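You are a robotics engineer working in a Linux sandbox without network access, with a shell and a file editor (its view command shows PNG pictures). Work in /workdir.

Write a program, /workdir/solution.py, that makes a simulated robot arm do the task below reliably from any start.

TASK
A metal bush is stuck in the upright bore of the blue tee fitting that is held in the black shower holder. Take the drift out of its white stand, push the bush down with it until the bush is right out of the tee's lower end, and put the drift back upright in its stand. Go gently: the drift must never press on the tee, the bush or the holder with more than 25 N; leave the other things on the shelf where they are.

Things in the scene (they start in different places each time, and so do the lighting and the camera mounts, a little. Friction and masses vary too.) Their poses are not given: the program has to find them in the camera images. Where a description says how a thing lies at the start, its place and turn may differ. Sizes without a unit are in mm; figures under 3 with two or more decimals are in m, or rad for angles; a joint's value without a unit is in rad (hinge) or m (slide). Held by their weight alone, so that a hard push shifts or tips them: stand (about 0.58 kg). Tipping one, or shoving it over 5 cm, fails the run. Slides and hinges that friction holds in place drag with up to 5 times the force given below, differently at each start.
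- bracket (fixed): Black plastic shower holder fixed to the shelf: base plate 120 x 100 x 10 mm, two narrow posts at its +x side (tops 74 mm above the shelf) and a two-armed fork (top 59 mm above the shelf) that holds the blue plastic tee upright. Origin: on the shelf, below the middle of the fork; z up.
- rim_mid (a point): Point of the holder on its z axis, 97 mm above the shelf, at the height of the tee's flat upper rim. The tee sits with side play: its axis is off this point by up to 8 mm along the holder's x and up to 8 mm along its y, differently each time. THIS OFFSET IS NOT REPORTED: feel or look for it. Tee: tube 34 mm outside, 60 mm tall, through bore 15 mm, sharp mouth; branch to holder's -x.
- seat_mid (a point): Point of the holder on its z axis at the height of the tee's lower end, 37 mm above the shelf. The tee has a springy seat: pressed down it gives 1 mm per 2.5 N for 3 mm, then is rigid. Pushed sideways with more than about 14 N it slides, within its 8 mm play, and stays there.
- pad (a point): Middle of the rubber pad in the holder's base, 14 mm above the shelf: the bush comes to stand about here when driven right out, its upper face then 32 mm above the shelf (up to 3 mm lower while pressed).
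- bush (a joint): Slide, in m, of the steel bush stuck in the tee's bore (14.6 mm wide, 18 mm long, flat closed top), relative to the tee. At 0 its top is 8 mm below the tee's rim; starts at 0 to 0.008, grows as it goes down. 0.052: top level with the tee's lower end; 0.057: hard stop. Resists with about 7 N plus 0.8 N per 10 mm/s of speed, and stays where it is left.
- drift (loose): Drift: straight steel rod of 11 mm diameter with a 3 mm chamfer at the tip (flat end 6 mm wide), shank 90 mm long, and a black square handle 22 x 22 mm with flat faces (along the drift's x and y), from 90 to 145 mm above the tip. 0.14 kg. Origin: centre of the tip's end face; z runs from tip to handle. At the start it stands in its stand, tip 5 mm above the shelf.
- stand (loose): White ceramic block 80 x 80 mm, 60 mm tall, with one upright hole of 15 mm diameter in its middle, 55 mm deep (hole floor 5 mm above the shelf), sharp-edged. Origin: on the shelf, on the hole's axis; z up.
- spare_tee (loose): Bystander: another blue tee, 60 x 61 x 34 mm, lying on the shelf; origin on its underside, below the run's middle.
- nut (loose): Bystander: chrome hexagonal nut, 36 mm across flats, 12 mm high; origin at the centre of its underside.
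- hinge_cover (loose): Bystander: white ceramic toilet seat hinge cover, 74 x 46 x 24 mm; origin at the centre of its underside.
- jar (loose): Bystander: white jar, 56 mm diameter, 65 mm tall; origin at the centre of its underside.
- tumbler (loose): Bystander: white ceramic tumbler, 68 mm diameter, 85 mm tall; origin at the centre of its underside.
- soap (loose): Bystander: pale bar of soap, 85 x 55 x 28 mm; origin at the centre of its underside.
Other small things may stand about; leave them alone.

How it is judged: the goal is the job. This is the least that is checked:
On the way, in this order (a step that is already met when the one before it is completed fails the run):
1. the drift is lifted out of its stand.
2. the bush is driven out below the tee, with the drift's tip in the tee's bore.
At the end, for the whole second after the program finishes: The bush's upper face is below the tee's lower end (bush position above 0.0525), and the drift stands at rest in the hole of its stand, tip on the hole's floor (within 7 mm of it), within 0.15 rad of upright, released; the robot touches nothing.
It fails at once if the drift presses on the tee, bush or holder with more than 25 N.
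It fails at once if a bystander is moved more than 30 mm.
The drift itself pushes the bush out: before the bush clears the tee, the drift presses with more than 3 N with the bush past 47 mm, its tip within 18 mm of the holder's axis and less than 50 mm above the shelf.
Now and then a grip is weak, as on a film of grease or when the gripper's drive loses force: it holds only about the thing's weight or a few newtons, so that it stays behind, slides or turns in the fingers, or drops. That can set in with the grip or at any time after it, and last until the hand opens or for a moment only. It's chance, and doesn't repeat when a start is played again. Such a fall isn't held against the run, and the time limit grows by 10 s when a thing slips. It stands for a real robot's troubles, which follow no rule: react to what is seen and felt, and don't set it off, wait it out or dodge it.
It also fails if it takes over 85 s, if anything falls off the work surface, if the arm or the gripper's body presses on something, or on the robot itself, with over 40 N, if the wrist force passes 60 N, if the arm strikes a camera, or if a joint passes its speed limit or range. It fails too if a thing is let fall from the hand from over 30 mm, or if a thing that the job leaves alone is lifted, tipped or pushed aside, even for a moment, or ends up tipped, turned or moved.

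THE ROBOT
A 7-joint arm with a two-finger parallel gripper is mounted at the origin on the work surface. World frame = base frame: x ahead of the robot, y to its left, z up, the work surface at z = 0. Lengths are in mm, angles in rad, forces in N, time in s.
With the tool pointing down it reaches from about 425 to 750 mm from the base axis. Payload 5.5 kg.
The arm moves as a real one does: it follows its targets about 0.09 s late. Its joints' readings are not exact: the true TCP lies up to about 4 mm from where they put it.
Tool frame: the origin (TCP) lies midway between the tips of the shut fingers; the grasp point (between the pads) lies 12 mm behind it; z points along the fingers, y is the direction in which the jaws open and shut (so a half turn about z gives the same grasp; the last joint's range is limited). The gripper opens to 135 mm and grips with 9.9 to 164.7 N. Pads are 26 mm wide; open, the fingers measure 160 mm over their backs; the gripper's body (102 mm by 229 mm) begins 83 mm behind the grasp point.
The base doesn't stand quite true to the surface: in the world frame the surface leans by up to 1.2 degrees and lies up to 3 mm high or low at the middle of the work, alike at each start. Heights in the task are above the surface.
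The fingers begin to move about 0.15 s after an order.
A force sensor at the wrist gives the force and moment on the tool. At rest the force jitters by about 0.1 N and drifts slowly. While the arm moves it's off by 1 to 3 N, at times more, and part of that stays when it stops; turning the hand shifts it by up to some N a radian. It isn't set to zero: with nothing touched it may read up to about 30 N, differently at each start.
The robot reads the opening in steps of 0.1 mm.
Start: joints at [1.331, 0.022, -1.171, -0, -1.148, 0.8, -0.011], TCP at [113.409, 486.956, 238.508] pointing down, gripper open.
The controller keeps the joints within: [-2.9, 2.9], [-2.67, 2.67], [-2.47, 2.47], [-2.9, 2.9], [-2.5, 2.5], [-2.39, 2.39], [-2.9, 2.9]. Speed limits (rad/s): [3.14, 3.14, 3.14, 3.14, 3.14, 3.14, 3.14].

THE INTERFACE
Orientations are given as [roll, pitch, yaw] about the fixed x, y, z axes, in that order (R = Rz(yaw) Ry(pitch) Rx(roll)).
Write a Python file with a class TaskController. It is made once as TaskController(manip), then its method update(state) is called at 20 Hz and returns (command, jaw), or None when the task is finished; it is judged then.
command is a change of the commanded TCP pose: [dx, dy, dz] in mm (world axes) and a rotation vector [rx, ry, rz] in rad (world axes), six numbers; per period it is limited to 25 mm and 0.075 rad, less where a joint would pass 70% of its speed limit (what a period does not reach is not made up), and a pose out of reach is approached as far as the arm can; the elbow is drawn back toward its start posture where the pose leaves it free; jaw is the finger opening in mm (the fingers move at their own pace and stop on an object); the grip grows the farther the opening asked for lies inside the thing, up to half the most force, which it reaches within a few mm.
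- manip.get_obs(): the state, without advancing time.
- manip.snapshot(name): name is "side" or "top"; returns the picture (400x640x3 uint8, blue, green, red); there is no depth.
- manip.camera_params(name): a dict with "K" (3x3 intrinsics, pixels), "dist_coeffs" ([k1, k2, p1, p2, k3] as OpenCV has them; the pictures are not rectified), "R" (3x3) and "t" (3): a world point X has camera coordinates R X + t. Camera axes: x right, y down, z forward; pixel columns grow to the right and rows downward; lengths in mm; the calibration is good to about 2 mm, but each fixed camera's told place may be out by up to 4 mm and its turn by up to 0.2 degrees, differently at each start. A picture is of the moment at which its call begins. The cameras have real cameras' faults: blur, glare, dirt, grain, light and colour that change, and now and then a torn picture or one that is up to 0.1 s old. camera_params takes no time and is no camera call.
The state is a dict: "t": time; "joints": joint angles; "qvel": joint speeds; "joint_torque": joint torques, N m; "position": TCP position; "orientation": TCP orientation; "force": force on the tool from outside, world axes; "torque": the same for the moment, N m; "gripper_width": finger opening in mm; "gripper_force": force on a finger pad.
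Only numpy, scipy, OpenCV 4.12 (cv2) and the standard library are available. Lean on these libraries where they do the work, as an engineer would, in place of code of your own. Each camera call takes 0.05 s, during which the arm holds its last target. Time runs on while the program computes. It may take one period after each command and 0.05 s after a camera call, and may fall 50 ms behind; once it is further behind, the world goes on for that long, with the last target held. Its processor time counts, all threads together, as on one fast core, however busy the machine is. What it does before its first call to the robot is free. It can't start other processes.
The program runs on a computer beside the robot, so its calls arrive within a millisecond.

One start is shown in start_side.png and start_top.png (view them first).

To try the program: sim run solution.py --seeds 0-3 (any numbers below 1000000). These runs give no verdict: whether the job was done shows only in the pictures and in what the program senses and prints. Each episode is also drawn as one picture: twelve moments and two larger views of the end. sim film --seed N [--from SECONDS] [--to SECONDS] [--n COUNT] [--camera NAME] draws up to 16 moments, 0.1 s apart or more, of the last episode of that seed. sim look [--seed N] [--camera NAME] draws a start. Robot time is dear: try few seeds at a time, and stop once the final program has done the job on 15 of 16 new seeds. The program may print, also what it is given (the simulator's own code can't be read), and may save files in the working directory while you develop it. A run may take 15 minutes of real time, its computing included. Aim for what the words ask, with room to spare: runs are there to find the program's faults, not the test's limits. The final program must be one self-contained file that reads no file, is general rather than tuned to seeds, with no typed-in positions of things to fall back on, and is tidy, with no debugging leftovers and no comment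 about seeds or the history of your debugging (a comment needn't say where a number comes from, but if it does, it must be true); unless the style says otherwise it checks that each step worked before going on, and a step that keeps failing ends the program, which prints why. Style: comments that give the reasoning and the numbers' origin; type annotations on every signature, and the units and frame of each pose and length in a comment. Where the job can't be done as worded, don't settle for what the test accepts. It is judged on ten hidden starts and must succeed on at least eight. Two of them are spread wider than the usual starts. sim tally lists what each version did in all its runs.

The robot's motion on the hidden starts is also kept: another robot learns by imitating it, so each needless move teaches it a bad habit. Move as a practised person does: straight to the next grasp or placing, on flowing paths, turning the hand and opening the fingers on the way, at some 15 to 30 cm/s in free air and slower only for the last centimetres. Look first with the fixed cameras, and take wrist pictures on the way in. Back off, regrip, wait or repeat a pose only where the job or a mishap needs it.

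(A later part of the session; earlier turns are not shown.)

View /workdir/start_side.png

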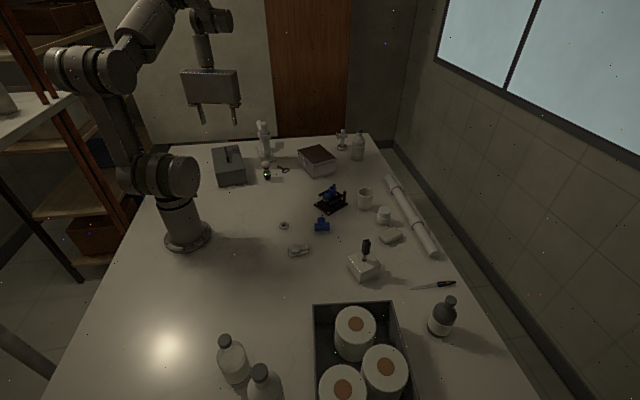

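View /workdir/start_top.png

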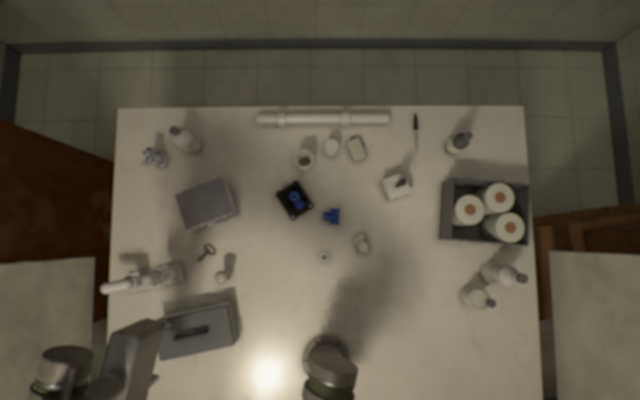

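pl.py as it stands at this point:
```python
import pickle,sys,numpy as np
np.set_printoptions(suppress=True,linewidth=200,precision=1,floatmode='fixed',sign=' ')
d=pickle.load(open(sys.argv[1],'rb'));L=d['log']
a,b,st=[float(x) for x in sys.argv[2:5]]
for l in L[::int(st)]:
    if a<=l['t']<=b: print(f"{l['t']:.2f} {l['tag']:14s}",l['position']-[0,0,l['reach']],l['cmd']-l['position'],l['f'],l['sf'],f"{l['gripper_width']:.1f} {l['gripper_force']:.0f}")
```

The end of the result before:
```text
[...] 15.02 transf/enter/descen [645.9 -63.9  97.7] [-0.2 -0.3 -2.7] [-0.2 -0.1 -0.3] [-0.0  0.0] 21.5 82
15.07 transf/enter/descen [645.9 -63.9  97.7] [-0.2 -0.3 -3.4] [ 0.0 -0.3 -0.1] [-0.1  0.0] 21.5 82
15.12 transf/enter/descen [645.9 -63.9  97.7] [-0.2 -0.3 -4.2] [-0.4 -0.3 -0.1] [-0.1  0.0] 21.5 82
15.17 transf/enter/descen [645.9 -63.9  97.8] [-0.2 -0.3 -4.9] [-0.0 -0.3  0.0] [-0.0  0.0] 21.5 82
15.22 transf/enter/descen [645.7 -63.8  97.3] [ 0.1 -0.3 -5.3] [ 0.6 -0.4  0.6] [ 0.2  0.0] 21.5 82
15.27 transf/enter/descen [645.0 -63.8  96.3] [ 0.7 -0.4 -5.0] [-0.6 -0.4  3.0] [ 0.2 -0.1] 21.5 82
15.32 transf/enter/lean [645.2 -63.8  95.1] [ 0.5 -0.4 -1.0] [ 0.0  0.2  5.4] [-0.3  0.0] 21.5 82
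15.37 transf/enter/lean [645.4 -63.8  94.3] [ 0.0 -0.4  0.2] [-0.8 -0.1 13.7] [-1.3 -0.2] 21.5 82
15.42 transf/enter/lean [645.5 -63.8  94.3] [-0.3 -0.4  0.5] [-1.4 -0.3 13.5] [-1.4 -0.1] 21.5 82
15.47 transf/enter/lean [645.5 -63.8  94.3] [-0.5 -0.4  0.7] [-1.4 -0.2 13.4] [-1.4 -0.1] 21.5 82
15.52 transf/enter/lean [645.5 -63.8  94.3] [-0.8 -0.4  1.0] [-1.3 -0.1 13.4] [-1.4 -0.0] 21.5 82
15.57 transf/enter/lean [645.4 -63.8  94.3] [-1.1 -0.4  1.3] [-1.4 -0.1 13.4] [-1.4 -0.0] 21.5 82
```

```bash
cd /workdir && python3 pl.py logs/r20555672.pkl 14.4 18.2 1;  python3 pl.py logs/r20555672.pkl 21.5 25.2 3
```

```text
14.41 transf/enter/hop/sweep [ 681.1  143.7   90.6] [ 0.6  7.1 -1.1] [-0.3  3.8 -1.7] [-0.3  5.1] 21.6 82
14.46 transf/enter/hop/sweep [ 681.0  144.8   92.5] [ 0.7  6.0 -3.0] [ 0.2  2.6 -0.5] [-0.2  2.7] 21.6 82
14.51 drive_/push    [ 680.8  145.9   93.9] [ 0.9  4.9 -5.1] [ 0.2  0.7  1.0] [ 0.1  0.8] 21.6 82
14.56 drive_/push    [ 680.9  146.6   93.9] [ 0.8  4.2 -5.9] [-0.3  0.3  0.4] [-0.1  0.0] 21.6 82
14.61 drive_/push    [ 681.2  147.2   93.2] [ 0.5  3.6 -6.0] [-0.2  0.2 -0.4] [ 0.0  0.0] 21.6 82
14.66 drive_/push    [ 681.3  147.7   92.6] [ 0.4  3.1 -6.1] [-0.1 -0.3 -0.0] [ 0.1  0.0] 21.6 82
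14.71 drive_/push    [ 681.3  148.2   92.0] [ 0.4  2.6 -6.3] [-0.0 -0.3 -0.5] [ 0.0  0.0] 21.6 82
14.76 drive_/push    [ 681.3  148.7   91.6] [ 0.4  2.2 -6.6] [-0.4  0.0 -0.6] [-0.0  0.0] 21.6 82
14.81 drive_/push    [ 681.2  149.0   91.3] [ 0.4  1.8 -7.0] [ 0.8  0.2  0.4] [ 0.3  0.1] 21.6 82
14.86 drive_/push    [ 680.7  149.3   90.4] [ 1.0  1.5 -6.9] [-0.3 -0.4  0.5] [-0.3 -0.0] 21.6 82
14.91 drive_/push    [ 680.8  149.6   88.9] [ 0.9  1.2 -6.2] [-0.1  0.2  0.1] [-0.0  0.0] 21.6 82
14.96 drive_/push    [ 681.2  149.9   87.4] [ 0.4  0.9 -5.4] [ 0.0 -0.3 -0.4] [ 0.1  0.1] 21.6 82
15.01 drive_/push    [ 681.5  150.1   79.9] [ 0.2  0.7 -4.7] [-0.5 -0.7  2.7] [-0.4 -0.2] 21.6 82
15.06 drive_/push    [ 681.6  150.3   78.7] [ 0.1  0.5 -4.2] [-1.0 -0.7  5.6] [-0.9 -0.5] 21.6 82
15.11 drive_/push    [ 681.7  150.3   77.8] [-0.2  0.4 -3.6] [-1.9 -0.9 12.9] [-1.8 -0.7] 21.6 82
15.16 drive_/push    [ 681.8  150.4   76.9] [-0.4  0.3 -3.3] [-2.2 -0.8 13.0] [-2.0 -0.8] 21.6 82
15.21 drive_/push    [ 681.8  150.4   76.1] [-0.5  0.2 -3.2] [-1.9 -0.9 13.1] [-2.1 -0.8] 21.6 82
15.26 drive_/push    [ 681.8  150.4   75.3] [-0.7  0.1 -3.3] [-2.0 -0.9 13.4] [-2.1 -0.8] 21.6 82
15.31 drive_/push    [ 681.9  150.4   74.3] [-0.9  0.1 -3.4] [-2.1 -0.8 13.5] [-2.2 -0.9] 21.6 82
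15.36 drive_/push    [ 681.9  150.5   73.0] [-1.1 -0.0 -3.4] [-2.3 -1.0 14.3] [-2.3 -1.0] 21.6 82
15.41 drive_/push    [ 682.0  150.5   71.5] [-1.4 -0.1 -3.2] [-2.8 -1.1 15.3] [-2.4 -1.1] 21.6 82
15.46 drive_/push    [ 682.0  150.5   69.8] [-1.6 -0.2 -2.7] [-3.0 -1.3 15.8] [-2.6 -1.2] 21.6 82
15.51 drive_/push    [ 682.1  150.5   68.0] [-1.9 -0.3 -2.1] [-2.6 -1.3 15.8] [-2.5 -1.5] 21.6 82
15.56 drive_/push    [ 682.2  150.5   66.1] [-2.2 -0.5 -1.5] [-2.2 -1.4 16.1] [-2.4 -1.8] 21.6 82
15.61 drive_/push    [ 682.3  150.5   64.2] [-2.4 -0.7 -0.8] [-2.4 -2.3 15.5] [-2.2 -2.0] 21.6 82
15.66 drive_/push    [ 682.2  150.5   62.5] [-2.5 -0.8 -0.4] [-1.7 -2.3 14.8] [-1.8 -2.1] 21.6 82
15.71 drive_/push    [ 682.1  150.5   61.2] [-2.5 -0.9 -0.3] [-1.6 -2.4 15.0] [-1.3 -2.2] 21.6 82
15.76 drive_/push    [ 682.1  150.5   60.0] [-2.5 -1.1 -0.4] [-1.2 -2.7 15.0] [-1.1 -2.3] 21.6 82
15.81 drive_/push    [ 682.0  150.5   58.8] [-2.5 -1.3 -0.4] [-1.1 -2.2 14.9] [-0.9 -2.4] 21.6 82
15.86 drive_/push    [ 681.9  150.5   57.6] [-2.5 -1.4 -0.5] [-0.4 -2.7 15.0] [-0.8 -2.6] 21.6 82
15.91 drive_/push    [ 681.8  150.5   55.8] [-2.4 -1.5  0.0] [ 0.1  0.3  2.3] [ 0.1  0.1] 22.5 0
15.96 drive_/regrip/wait [ 681.3  150.4   53.6] [-1.8 -1.4  1.0] [ 0.2  0.8  1.0] [ 0.3  0.2] 22.8 0
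16.01 drive_/regrip/wait [ 680.5  150.2   52.2] [-1.1 -1.2  2.4] [-0.2  0.0  0.8] [-0.1  0.1] 22.9 0
16.06 drive_/regrip/wait [ 680.1  150.1   51.6] [-0.6 -1.1  2.9] [-0.2 -0.2  1.0] [-0.1  0.1] 22.9 0
16.11 drive_/regrip/wait [ 679.9  150.1   51.8] [-0.4 -1.1  2.8] [ 0.1 -0.6  0.9] [-0.0 -0.1] 22.9 0
16.16 drive_/regrip/wait [ 679.7  150.5   52.4] [-0.3 -1.5  2.1] [ 0.4 -0.1  1.2] [-0.0  0.1] 26.7 0
16.21 drive_/regrip/wait [ 679.7  150.8   53.2] [-0.2 -1.8  1.4] [ 0.1  0.1  1.5] [ 0.0  0.1] 28.9 0
16.26 drive_/regrip/wait [ 679.6  150.9   53.8] [-0.1 -1.8  0.8] [ 0.1 -0.1  1.3] [ 0.0  0.1] 25.2 0
16.31 drive_/regrip/wait [ 679.5  150.8   54.1] [-0.0 -1.8  0.5] [-0.1 -0.2  0.5] [-0.1 -0.1] 21.5 82
16.36 drive_/push    [ 679.4  150.8   59.1] [ 0.0 -1.8 -0.5] [ 0.0 -0.2  0.4] [ 0.1 -0.0] 21.5 82
16.41 drive_/push    [ 679.4  150.8   59.2] [ 0.1 -1.8 -1.4] [-0.4 -0.1 -0.1] [-0.0 -0.0] 21.5 82
16.46 drive_/push    [ 679.4  150.8   59.1] [ 0.0 -1.8 -2.1] [ 0.1  0.2  0.5] [-0.1 -0.0] 21.5 82
16.51 drive_/push    [ 679.4  150.8   58.6] [ 0.0 -1.8 -2.4] [-0.3 -0.2  1.5] [-0.1 -0.0] 21.5 82
16.56 drive_/push    [ 679.4  150.8   57.9] [ 0.0 -1.8 -2.5] [-0.1 -0.2  2.8] [-0.2 -0.0] 21.5 82
16.61 drive_/push    [ 679.4  150.8   57.4] [ 0.0 -1.8 -2.7] [-0.6 -0.1  4.1] [-0.4  0.0] 21.5 82
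16.66 drive_/push    [ 679.4  150.8   56.8] [ 0.0 -1.8 -2.8] [-0.5 -0.1  5.1] [-0.6  0.0] 21.5 82
16.71 drive_/push    [ 679.4  150.8   56.2] [-0.0 -1.8 -2.8] [-1.2  0.2  8.2] [-0.9  0.1] 21.5 82
16.76 drive_/push    [ 679.6  150.7   55.9] [-0.3 -1.6 -2.9] [-1.3  0.2 12.0] [-1.7  0.5] 21.5 82
16.81 drive_/push    [ 679.6  150.5   55.6] [-0.4 -1.4 -3.0] [-1.4  0.5 12.3] [-1.8  0.7] 21.5 82
16.86 drive_/push    [ 679.6  150.4   55.3] [-0.5 -1.3 -3.0] [-1.7  0.5 12.2] [-1.8  0.8] 21.5 82
16.91 drive_/push    [ 679.6  150.5   54.9] [-0.6 -1.2 -3.2] [-1.6  0.8 12.2] [-1.7  0.8] 21.5 82
16.96 drive_/push    [ 679.5  150.4   54.6] [-0.7 -1.2 -3.6] [-1.8  0.8 12.3] [-1.6  0.9] 21.5 82
17.01 drive_/push    [ 679.5  150.4   54.1] [-0.7 -1.1 -4.1] [-1.6  0.8 12.6] [-1.6  0.8] 21.5 82
17.06 drive_/push    [ 679.5  150.4   53.6] [-0.8 -1.1 -4.7] [-1.6  0.4 12.9] [-1.5  0.8] 21.5 82
17.11 drive_/push    [ 679.5  150.4   52.8] [-0.8 -1.0 -5.2] [-1.6  0.4 13.9] [-1.5  0.8] 21.5 82
17.16 drive_/push    [ 679.4  150.4   51.9] [-0.9 -1.0 -5.5] [-1.8  0.4 14.0] [-1.4  0.6] 21.5 82
17.21 drive_/push    [ 679.4  150.4   50.8] [-0.9 -1.0 -5.7] [-1.5 -0.1 14.3] [-1.4  0.3] 21.5 82
17.26 drive_/push    [ 679.4  150.4   49.6] [-1.0 -0.9 -5.8] [-1.2 -0.2 14.0] [-1.2  0.1] 21.5 82
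17.31 drive_/push    [ 679.4  150.4   48.4] [-1.0 -1.0 -5.8] [-1.1 -0.3 14.2] [-1.1 -0.2] 21.5 82
17.36 drive_/push    [ 679.4  150.4   47.2] [-1.0 -1.0 -5.9] [-0.8 -0.7 14.7] [-0.9 -0.5] 21.5 82
17.41 drive_/push    [ 679.4  150.4   46.0] [-1.1 -1.0 -5.9] [-0.6 -1.5 15.0] [-0.8 -0.9] 21.5 82
17.46 drive_/push    [ 679.4  150.4   44.8] [-1.1 -1.1 -5.9] [-0.7 -1.8 15.0] [-0.7 -1.2] 21.5 82
17.51 drive_/push    [ 679.4  150.4   43.6] [-1.2 -1.1 -6.0] [-0.5 -2.1 15.2] [-0.6 -1.5] 21.5 82
17.56 drive_/push    [ 679.4  150.4   42.4] [-1.2 -1.3 -6.0] [-0.7 -2.6 15.9] [-0.5 -1.9] 21.5 82
17.61 drive_/push    [ 679.4  150.4   41.1] [-1.2 -1.4 -5.9] [-0.0 -3.1 16.5] [-0.5 -2.3] 21.5 82
17.66 drive_/push    [ 679.4  150.4   40.0] [-1.2 -1.6 -5.8] [-0.1 -3.4 17.0] [-0.4 -2.6] 21.5 82
17.71 drive_/push    [ 679.4  150.2   38.9] [-1.3 -1.7 -5.6] [-0.3 -3.7 17.1] [-0.4 -2.5] 21.5 82
17.76 drive_/push    [ 679.5  150.0   37.9] [-1.4 -1.5 -5.6] [-0.2 -3.1 16.9] [-0.5 -2.1] 21.5 82
17.81 drive_/push    [ 679.5  149.8   36.9] [-1.4 -1.4 -5.6] [-0.4 -2.6 17.3] [-0.4 -1.7] 21.5 82
17.86 drive_/push    [ 679.5  149.6   35.9] [-1.5 -1.3 -5.6] [-0.4 -2.5 17.3] [-0.4 -1.6] 21.5 82
17.91 drive_/push    [ 679.6  149.5   35.0] [-1.6 -1.3 -5.5] [-0.1 -2.9 17.4] [-0.4 -1.5] 21.5 82
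17.96 drive_/push    [ 679.6  149.4   34.1] [-1.6 -1.3 -5.3] [-0.1 -2.8 17.7] [-0.5 -1.5] 21.5 82
18.01 transf/carry   [ 679.6  149.3   29.0] [-1.6 -1.2  1.1] [ 0.4 -2.7 18.3] [-0.4 -1.5] 21.5 82
18.06 transf/carry   [ 679.6  149.2   28.5] [-1.6 -1.1  2.4] [ 0.6 -2.5 14.8] [ 0.1 -1.4] 21.5 82
18.11 transf/carry   [ 679.5  149.1   28.5] [-1.5 -1.0  4.3] [ 1.1 -2.5 14.3] [ 0.8 -1.1] 21.5 82
18.16 transf/carry   [ 679.5  149.1   28.7] [-1.5 -1.0  7.4] [ 1.1 -2.5  5.8] [ 0.5 -1.6] 21.5 82
21.55 transf/enter/descen [ 560.4 -139.4   67.0] [ 0.1 -0.3 -3.4] [ 0.1 -0.1 -0.5] [ 0.0 -0.0] 21.5 82
21.70 transf/enter/descen [ 560.5 -139.5   63.8] [ 0.1 -0.2 -2.5] [-0.0  0.0 -0.1] [ 0.0  0.0] 21.5 82
21.85 transf/enter/descen [ 560.6 -139.5   61.6] [-0.1 -0.2 -2.6] [ 0.4 -0.0 -0.4] [ 0.0 -0.0] 21.5 82
22.00 transf/enter/descen [ 560.7 -139.5   59.3] [-0.1 -0.2 -2.6] [-0.1  0.1  0.0] [-0.0 -0.0] 21.5 82
22.15 transf/enter/descen [ 560.8 -139.5   57.1] [-0.2 -0.2 -2.6] [-0.3  0.2  0.1] [-0.0  0.0] 21.5 82
22.30 transf/enter/descen [ 560.8 -139.6   54.9] [-0.2 -0.1 -2.6] [ 0.0  0.2 -0.2] [-0.0 -0.0] 21.5 82
22.45 lower/descen   [ 560.8 -139.6   52.5] [-0.2 -0.1 -5.0] [ 0.0  0.0  0.1] [-0.0 -0.0] 21.5 82
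22.60 lower/descen   [ 560.3 -139.5   46.9] [ 0.1 -0.0 -9.8] [-0.8  1.7  1.8] [-0.9  1.5] 21.5 82
22.75 lower/descen   [ 559.1 -139.2   35.9] [ 1.3 -0.2 -9.7] [-0.2  0.9 -0.4] [ 0.0  0.0] 21.5 82
22.90 lower/descen   [ 558.2 -139.0   25.6] [ 2.2 -0.4 -7.6] [ 0.3  0.2 -0.2] [-0.1  0.0] 21.5 82
23.05 lower/descen   [ 559.6 -139.4   18.6] [ 0.8  0.0 -6.4] [-0.6  0.4  0.2] [-0.3  0.7] 21.5 82
23.20 lower/descen   [ 560.0 -139.5   13.5] [ 0.2  0.5 -5.2] [ 0.2  0.2 -0.0] [-0.5  0.9] 21.5 82
23.35 lower/descen   [ 560.3 -139.0   10.0] [-0.3  0.2 -3.7] [-0.2  0.3  0.1] [-0.6  0.4] 21.5 82
23.50 lower/descen   [ 560.4 -138.6    8.0] [-0.5 -0.2 -2.9] [-0.4 -0.1  0.1] [-0.6 -0.1] 21.5 82
23.65 lower/descen   [ 560.4 -138.5    6.9] [-0.7 -0.5 -2.9] [-0.7 -0.5  0.6] [-0.8 -0.7] 21.5 82
23.80 lower/descen   [ 560.3 -138.5    5.8] [-0.9 -0.8 -2.8] [-0.4 -0.9  0.7] [-0.6 -0.9] 21.5 82
23.95 lower/descen   [ 560.2 -138.5    4.5] [-0.9 -1.2 -2.5] [-0.2 -1.4  1.0] [-0.2 -1.0] 21.5 82
24.10 lower/descen   [ 559.9 -138.4    2.6] [-0.6 -1.5 -1.7] [ 0.2 -1.1  1.1] [ 0.3 -0.9] 21.5 82
24.25 lower/descen   [ 559.8 -138.4    1.4] [-0.4 -1.8 -1.5] [ 0.8 -0.9  1.5] [ 0.4 -0.8] 21.5 82
24.40 lower/descen   [ 560.0 -138.5    0.3] [-0.6 -2.0 -1.5] [ 0.5 -1.1  1.8] [-0.1 -0.8] 21.5 82
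24.55 lower/descen   [ 560.0 -138.7   -0.7] [-0.6 -1.9 -1.5] [ 0.9 -0.3  2.0] [ 0.2  0.1] 21.5 82
24.70 lower/descen   [ 559.8 -139.3   -1.8] [-0.2 -0.9 -1.4] [ 0.7  0.6  2.0] [ 0.4  1.1] 21.5 82
24.85 lower/descen   [ 559.8 -139.5   -2.8] [-0.1 -0.4 -1.5] [ 0.7  0.4  2.3] [ 0.3  1.0] 21.5 82
25.00 let_go/releas/until [ 559.9 -139.5   -3.4] [-0.2 -0.4  0.3] [ 0.5  0.5  2.4] [ 0.3  0.8] 21.5 82
25.15 let_go/releas/until [ 559.9 -139.5   -3.4] [-0.2 -0.4  0.3] [-0.1  0.2  1.5] [-0.1  0.1] 34.0 0
```

```bash
cd /workdir && python3 pl.py logs/r20490463.pkl 24.3 25.7 1; python3 pl.py logs/r20490463.pkl 27.9 29.1 1;  python3 pl.py logs/r20490463.pkl 31.2 32.4 1
```

```text
24.32 drive_/push    [636.7 -75.9  67.2] [-0.1 -0.1 -2.5] [ 0.1  0.2 -0.2] [-0.0  0.0] 21.5 82
24.37 drive_/push    [636.6 -75.8  66.4] [-0.1 -0.1 -2.5] [ 0.5 -0.1  0.0] [-0.0  0.0] 21.5 82
24.42 drive_/push    [636.7 -75.9  65.7] [-0.1 -0.1 -2.5] [-0.1 -0.1  1.8] [-0.1 -0.1] 21.5 82
24.47 drive_/push    [636.7 -75.9  78.0] [-0.2 -0.1 -2.7] [-0.9 -0.0  8.5] [-0.9 -0.1] 21.5 82
24.52 drive_/push    [636.8 -75.9  77.8] [-0.3 -0.1 -2.9] [-1.5  0.4 11.5] [-1.6 -0.1] 21.5 82
24.57 drive_/push    [636.9 -75.9  77.6] [-0.6 -0.1 -3.0] [-1.9  0.0 14.7] [-2.2  0.0] 21.5 82
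24.62 drive_/push    [636.9 -75.9  77.5] [-0.8 -0.0 -3.0] [-2.2  0.1 16.5] [-2.6  0.1] 21.5 82
24.67 drive_/push    [637.0 -75.9  77.5] [-1.0 -0.0 -3.1] [-2.3 -0.0 17.4] [-2.9  0.1] 21.5 82
24.72 drive_/push    [637.0 -75.9  77.4] [-1.3 -0.0 -3.1] [-2.6  0.2 17.9] [-3.1  0.2] 21.5 82
24.77 drive_/push    [636.9 -75.9  77.4] [-1.4 -0.0 -3.2] [-2.2  0.2 18.3] [-2.8  0.1] 21.5 82
24.82 drive_/push    [636.7 -75.9  77.4] [-1.4 -0.1 -3.2] [-2.0  0.1 18.6] [-2.3 -0.1] 21.5 82
24.87 drive_/push    [636.7 -75.9  77.4] [-1.5 -0.1 -3.3] [-2.0 -0.0 19.0] [-2.1 -0.2] 21.5 82
24.92 drive_/push    [636.6 -75.9  77.4] [-1.6 -0.1 -3.3] [-1.6 -0.1 19.0] [-2.0 -0.2] 21.5 82
24.97 drive_/push    [636.5 -75.9  77.4] [-1.6 -0.1 -3.4] [-1.5 -0.4 19.5] [-1.9 -0.3] 21.5 82
25.02 drive_/push    [636.5 -75.9  77.3] [-1.7 -0.2 -3.5] [-1.6 -0.5 19.8] [-1.8 -0.4] 21.5 82
25.07 drive_/push    [636.4 -75.8  77.3] [-1.7 -0.2 -3.5] [-1.5 -0.2 20.0] [-1.7 -0.4] 21.5 82
25.12 drive_/push    [636.4 -75.8  77.3] [-1.8 -0.2 -3.6] [-1.5 -0.7 20.3] [-1.6 -0.4] 21.5 82
25.17 drive_/push    [636.4 -75.8  77.3] [-1.9 -0.2 -3.6] [-1.5 -0.4 20.5] [-1.6 -0.5] 21.5 82
25.22 drive_/push    [636.4 -75.8  77.3] [-1.9 -0.3 -3.7] [-1.4 -0.8 20.8] [-1.5 -0.6] 21.5 82
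25.27 drive_/sweep   [636.3 -75.8  77.3] [-1.9 -0.3  1.4] [-1.4 -0.7 21.2] [-1.5 -0.6] 21.5 82
25.32 drive_/sweep   [636.3 -75.8  77.3] [-1.8 -0.3  3.2] [-1.2 -0.9 20.0] [-1.2 -0.6] 21.5 82
25.37 drive_/sweep   [636.2 -75.8  77.3] [-1.7 -0.3  5.9] [-1.2 -0.6 17.8] [-0.9 -0.7] 21.5 82
25.42 drive_/sweep   [636.3 -75.8  78.0] [-1.9 -0.3  7.0] [-1.3  0.4  2.5] [-1.3  0.4] 21.5 82
25.47 drive_/sweep   [636.2 -75.8  79.3] [-1.8 -0.3  6.0] [ 0.5  0.6 -0.1] [ 0.2  0.0] 21.5 82
25.52 drive_/settle/wait [635.6 -75.7  81.5] [-1.2 -0.4  3.8] [-0.1  0.0  0.3] [-0.1  0.0] 21.5 82
25.57 drive_/settle/wait [635.2 -75.7  83.3] [-0.7 -0.5  2.0] [-0.0  0.3  0.6] [-0.1  0.1] 21.5 82
25.62 drive_/enter/descen [635.1 -75.6 100.5] [-0.6 -0.5  0.0] [-0.1 -0.3 -0.0] [ 0.1  0.0] 21.5 82
25.67 drive_/enter/descen [635.1 -75.6 101.2] [-0.6 -0.5 -1.4] [-0.1 -0.1 -0.3] [ 0.0  0.0] 21.5 82
27.92 drive_/push    [634.0 -75.5  78.4] [-0.9 -0.7 -2.7] [-3.0  1.6 15.6] [-3.9  2.1] 21.5 82
27.97 drive_/push    [633.9 -75.5  78.4] [-1.2 -0.6 -2.8] [-3.5  1.7 16.4] [-4.1  2.0] 21.5 82
28.02 drive_/push    [633.8 -75.5  78.3] [-1.4 -0.4 -2.8] [-3.2  1.5 17.7] [-3.6  1.8] 21.5 82
28.07 drive_/push    [633.6 -75.5  78.3] [-1.5 -0.3 -2.9] [-2.7  1.5 17.7] [-3.2  1.6] 21.5 82
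28.12 drive_/push    [633.5 -75.5  78.3] [-1.6 -0.2 -2.9] [-2.5  1.4 17.8] [-2.9  1.5] 21.5 82
28.17 drive_/push    [633.4 -75.4  78.2] [-1.7 -0.1 -3.0] [-2.3  1.1 18.0] [-2.6  1.4] 21.5 82
28.22 drive_/push    [633.3 -75.5  78.2] [-1.7 -0.0 -3.0] [-1.9  1.0 18.2] [-2.3  1.3] 21.5 82
28.27 drive_/push    [633.2 -75.4  78.2] [-1.8  0.1 -3.1] [-1.6  1.1 18.6] [-2.1  1.2] 21.5 82
28.32 drive_/push    [633.1 -75.4  78.2] [-1.9  0.1 -3.2] [-1.7  0.8 18.6] [-1.9  1.1] 21.5 82
28.37 drive_/push    [633.1 -75.4  78.2] [-1.9  0.2 -3.2] [-1.5  0.8 18.8] [-1.8  1.1] 21.5 82
28.42 drive_/push    [633.0 -75.4  78.2] [-2.0  0.2 -3.3] [-1.4  0.8 19.0] [-1.7  1.0] 21.5 82
28.47 drive_/push    [633.0 -75.4  78.2] [-2.0  0.3 -3.3] [-1.3  0.4 19.5] [-1.6  0.9] 21.5 82
28.52 drive_/push    [632.9 -75.4  78.2] [-2.1  0.3 -3.4] [-1.5  0.7 20.1] [-1.5  0.9] 21.5 82
28.57 drive_/push    [632.9 -75.4  78.1] [-2.1  0.4 -3.5] [-1.4  0.5 20.2] [-1.4  0.9] 21.5 82
28.62 drive_/push    [632.8 -75.4  78.1] [-2.2  0.4 -3.5] [-1.3  0.6 20.5] [-1.4  0.8] 21.5 82
28.67 drive_/push    [632.8 -75.4  78.1] [-2.2  0.5 -3.6] [-0.7  0.4 20.7] [-1.3  0.8] 21.5 82
28.72 drive_/sweep   [632.8 -75.4  78.1] [-2.2  0.5  1.4] [-1.0  0.4 21.2] [-1.3  0.8] 21.5 82
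28.77 drive_/sweep   [632.7 -75.4  78.1] [-2.1  0.5  3.2] [-0.6  0.3 19.6] [-1.0  0.8] 21.5 82
28.82 drive_/sweep   [632.6 -75.4  78.1] [-2.0  0.5  5.9] [-0.7  0.3 17.9] [-0.7  0.6] 21.5 82
28.87 drive_/sweep   [632.8 -75.4  78.7] [-2.1  0.5  7.1] [-0.4  1.2  3.1] [-1.0  1.7] 21.5 82
28.92 drive_/sweep   [632.8 -75.4  80.0] [-2.1  0.5  6.1] [ 1.1 -0.5 -0.9] [ 0.3 -0.1] 21.5 82
28.97 drive_/settle/wait [632.1 -75.3  82.0] [-1.5  0.4  4.0] [ 0.4 -0.3 -0.0] [ 0.0 -0.0] 21.5 82
29.02 drive_/settle/wait [631.5 -75.2  83.7] [-0.9  0.3  2.3] [ 0.1 -0.2  0.1] [-0.0 -0.0] 21.5 82
29.07 drive_/enter/descen [631.3 -75.2 100.8] [-0.6  0.3  0.5] [-0.2 -0.0 -0.1] [ 0.0 -0.0] 21.5 82
31.22 drive_/push    [629.7 -74.3  76.8] [-0.2 -3.1 -1.5] [-2.7  1.1 16.5] [-3.2  1.2] 21.5 82
31.27 drive_/push    [629.6 -74.3  76.8] [-0.4 -3.0 -1.6] [-2.9  0.9 17.4] [-3.3  1.2] 21.5 82
31.32 drive_/push    [629.6 -74.3  76.7] [-0.7 -2.9 -1.6] [-2.7  1.0 17.8] [-3.4  1.3] 21.5 82
31.37 drive_/push    [629.6 -74.3  76.7] [-0.9 -2.8 -1.7] [-2.8  1.4 17.8] [-3.5  1.3] 21.5 82
31.42 drive_/push    [629.5 -74.3  76.7] [-1.1 -2.7 -1.8] [-3.0  1.1 18.2] [-3.5  1.3] 21.5 82
31.47 drive_/push    [629.5 -74.3  76.7] [-1.3 -2.6 -1.8] [-2.8  1.2 18.5] [-3.3  1.3] 21.5 82
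31.52 drive_/push    [629.3 -74.3  76.7] [-1.3 -2.6 -1.9] [-2.3  0.8 19.0] [-2.5  0.9] 21.5 82
31.57 drive_/push    [629.2 -74.3  76.7] [-1.4 -2.5 -2.0] [-1.9  0.6 18.9] [-2.3  0.8] 21.5 82
31.62 drive_/push    [629.1 -74.2  76.7] [-1.4 -2.5 -2.0] [-1.8  0.7 19.0] [-2.1  0.7] 21.5 82
31.67 drive_/push    [629.0 -74.2  76.6] [-1.5 -2.5 -2.1] [-1.6  0.8 19.3] [-1.9  0.6] 21.5 82
31.72 drive_/push    [628.9 -74.2  76.6] [-1.6 -2.4 -2.2] [-1.7  0.5 19.7] [-1.8  0.6] 21.5 82
31.77 drive_/push    [628.9 -74.2  76.6] [-1.6 -2.4 -2.2] [-1.5  0.2 20.0] [-1.7  0.5] 21.5 82
31.82 drive_/push    [628.8 -74.2  76.6] [-1.7 -2.4 -2.3] [-1.5  0.4 20.1] [-1.6  0.5] 21.5 82
31.87 drive_/push    [628.8 -74.2  76.6] [-1.7 -2.4 -2.3] [-1.4  0.1 20.3] [-1.5  0.4] 21.5 82
31.92 drive_/push    [628.8 -74.2  76.6] [-1.8 -2.4 -2.4] [-1.2  0.0 20.7] [-1.5  0.4] 21.5 82
31.97 drive_/sweep   [628.7 -74.2  76.6] [-1.7 -2.4  1.4] [-1.2  0.1 21.2] [-1.5  0.3] 21.5 82
32.02 drive_/sweep   [628.7 -74.2  76.6] [-1.7 -2.4  3.2] [-1.1  0.2 19.7] [-1.2  0.4] 21.5 82
32.07 drive_/sweep   [628.6 -74.2  76.6] [-1.6 -2.4  6.0] [-0.7 -0.0 20.3] [-0.6  0.0] 21.5 82
32.12 drive_/sweep   [628.7 -74.2  76.9] [-1.6 -2.4  7.4] [-0.4  1.0  8.9] [-0.8  0.8] 21.5 82
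32.17 drive_/sweep   [628.9 -74.2  77.7] [-1.9 -2.4  6.9] [ 1.6  0.3 -0.9] [ 0.5 -0.1] 21.5 82
32.22 drive_/settle/wait [628.5 -74.2  79.2] [-1.5 -2.4  5.4] [ 0.3 -0.4 -0.2] [ 0.1 -0.1] 21.5 82
32.27 drive_/settle/wait [627.9 -74.1  80.6] [-0.9 -2.5  4.0] [-0.0 -0.3 -0.1] [ 0.0 -0.0] 21.5 82
32.32 drive_/settle/until [627.5 -74.1  81.5] [-0.5 -2.5  3.1] [-0.2  0.6 -0.2] [ 0.0  0.3] 21.5 82
32.37 drive_/settle/until [627.4 -74.4  82.0] [-0.4 -2.2  2.5] [ 0.4  0.1 -0.5] [ 0.3  0.2] 21.5 82
```

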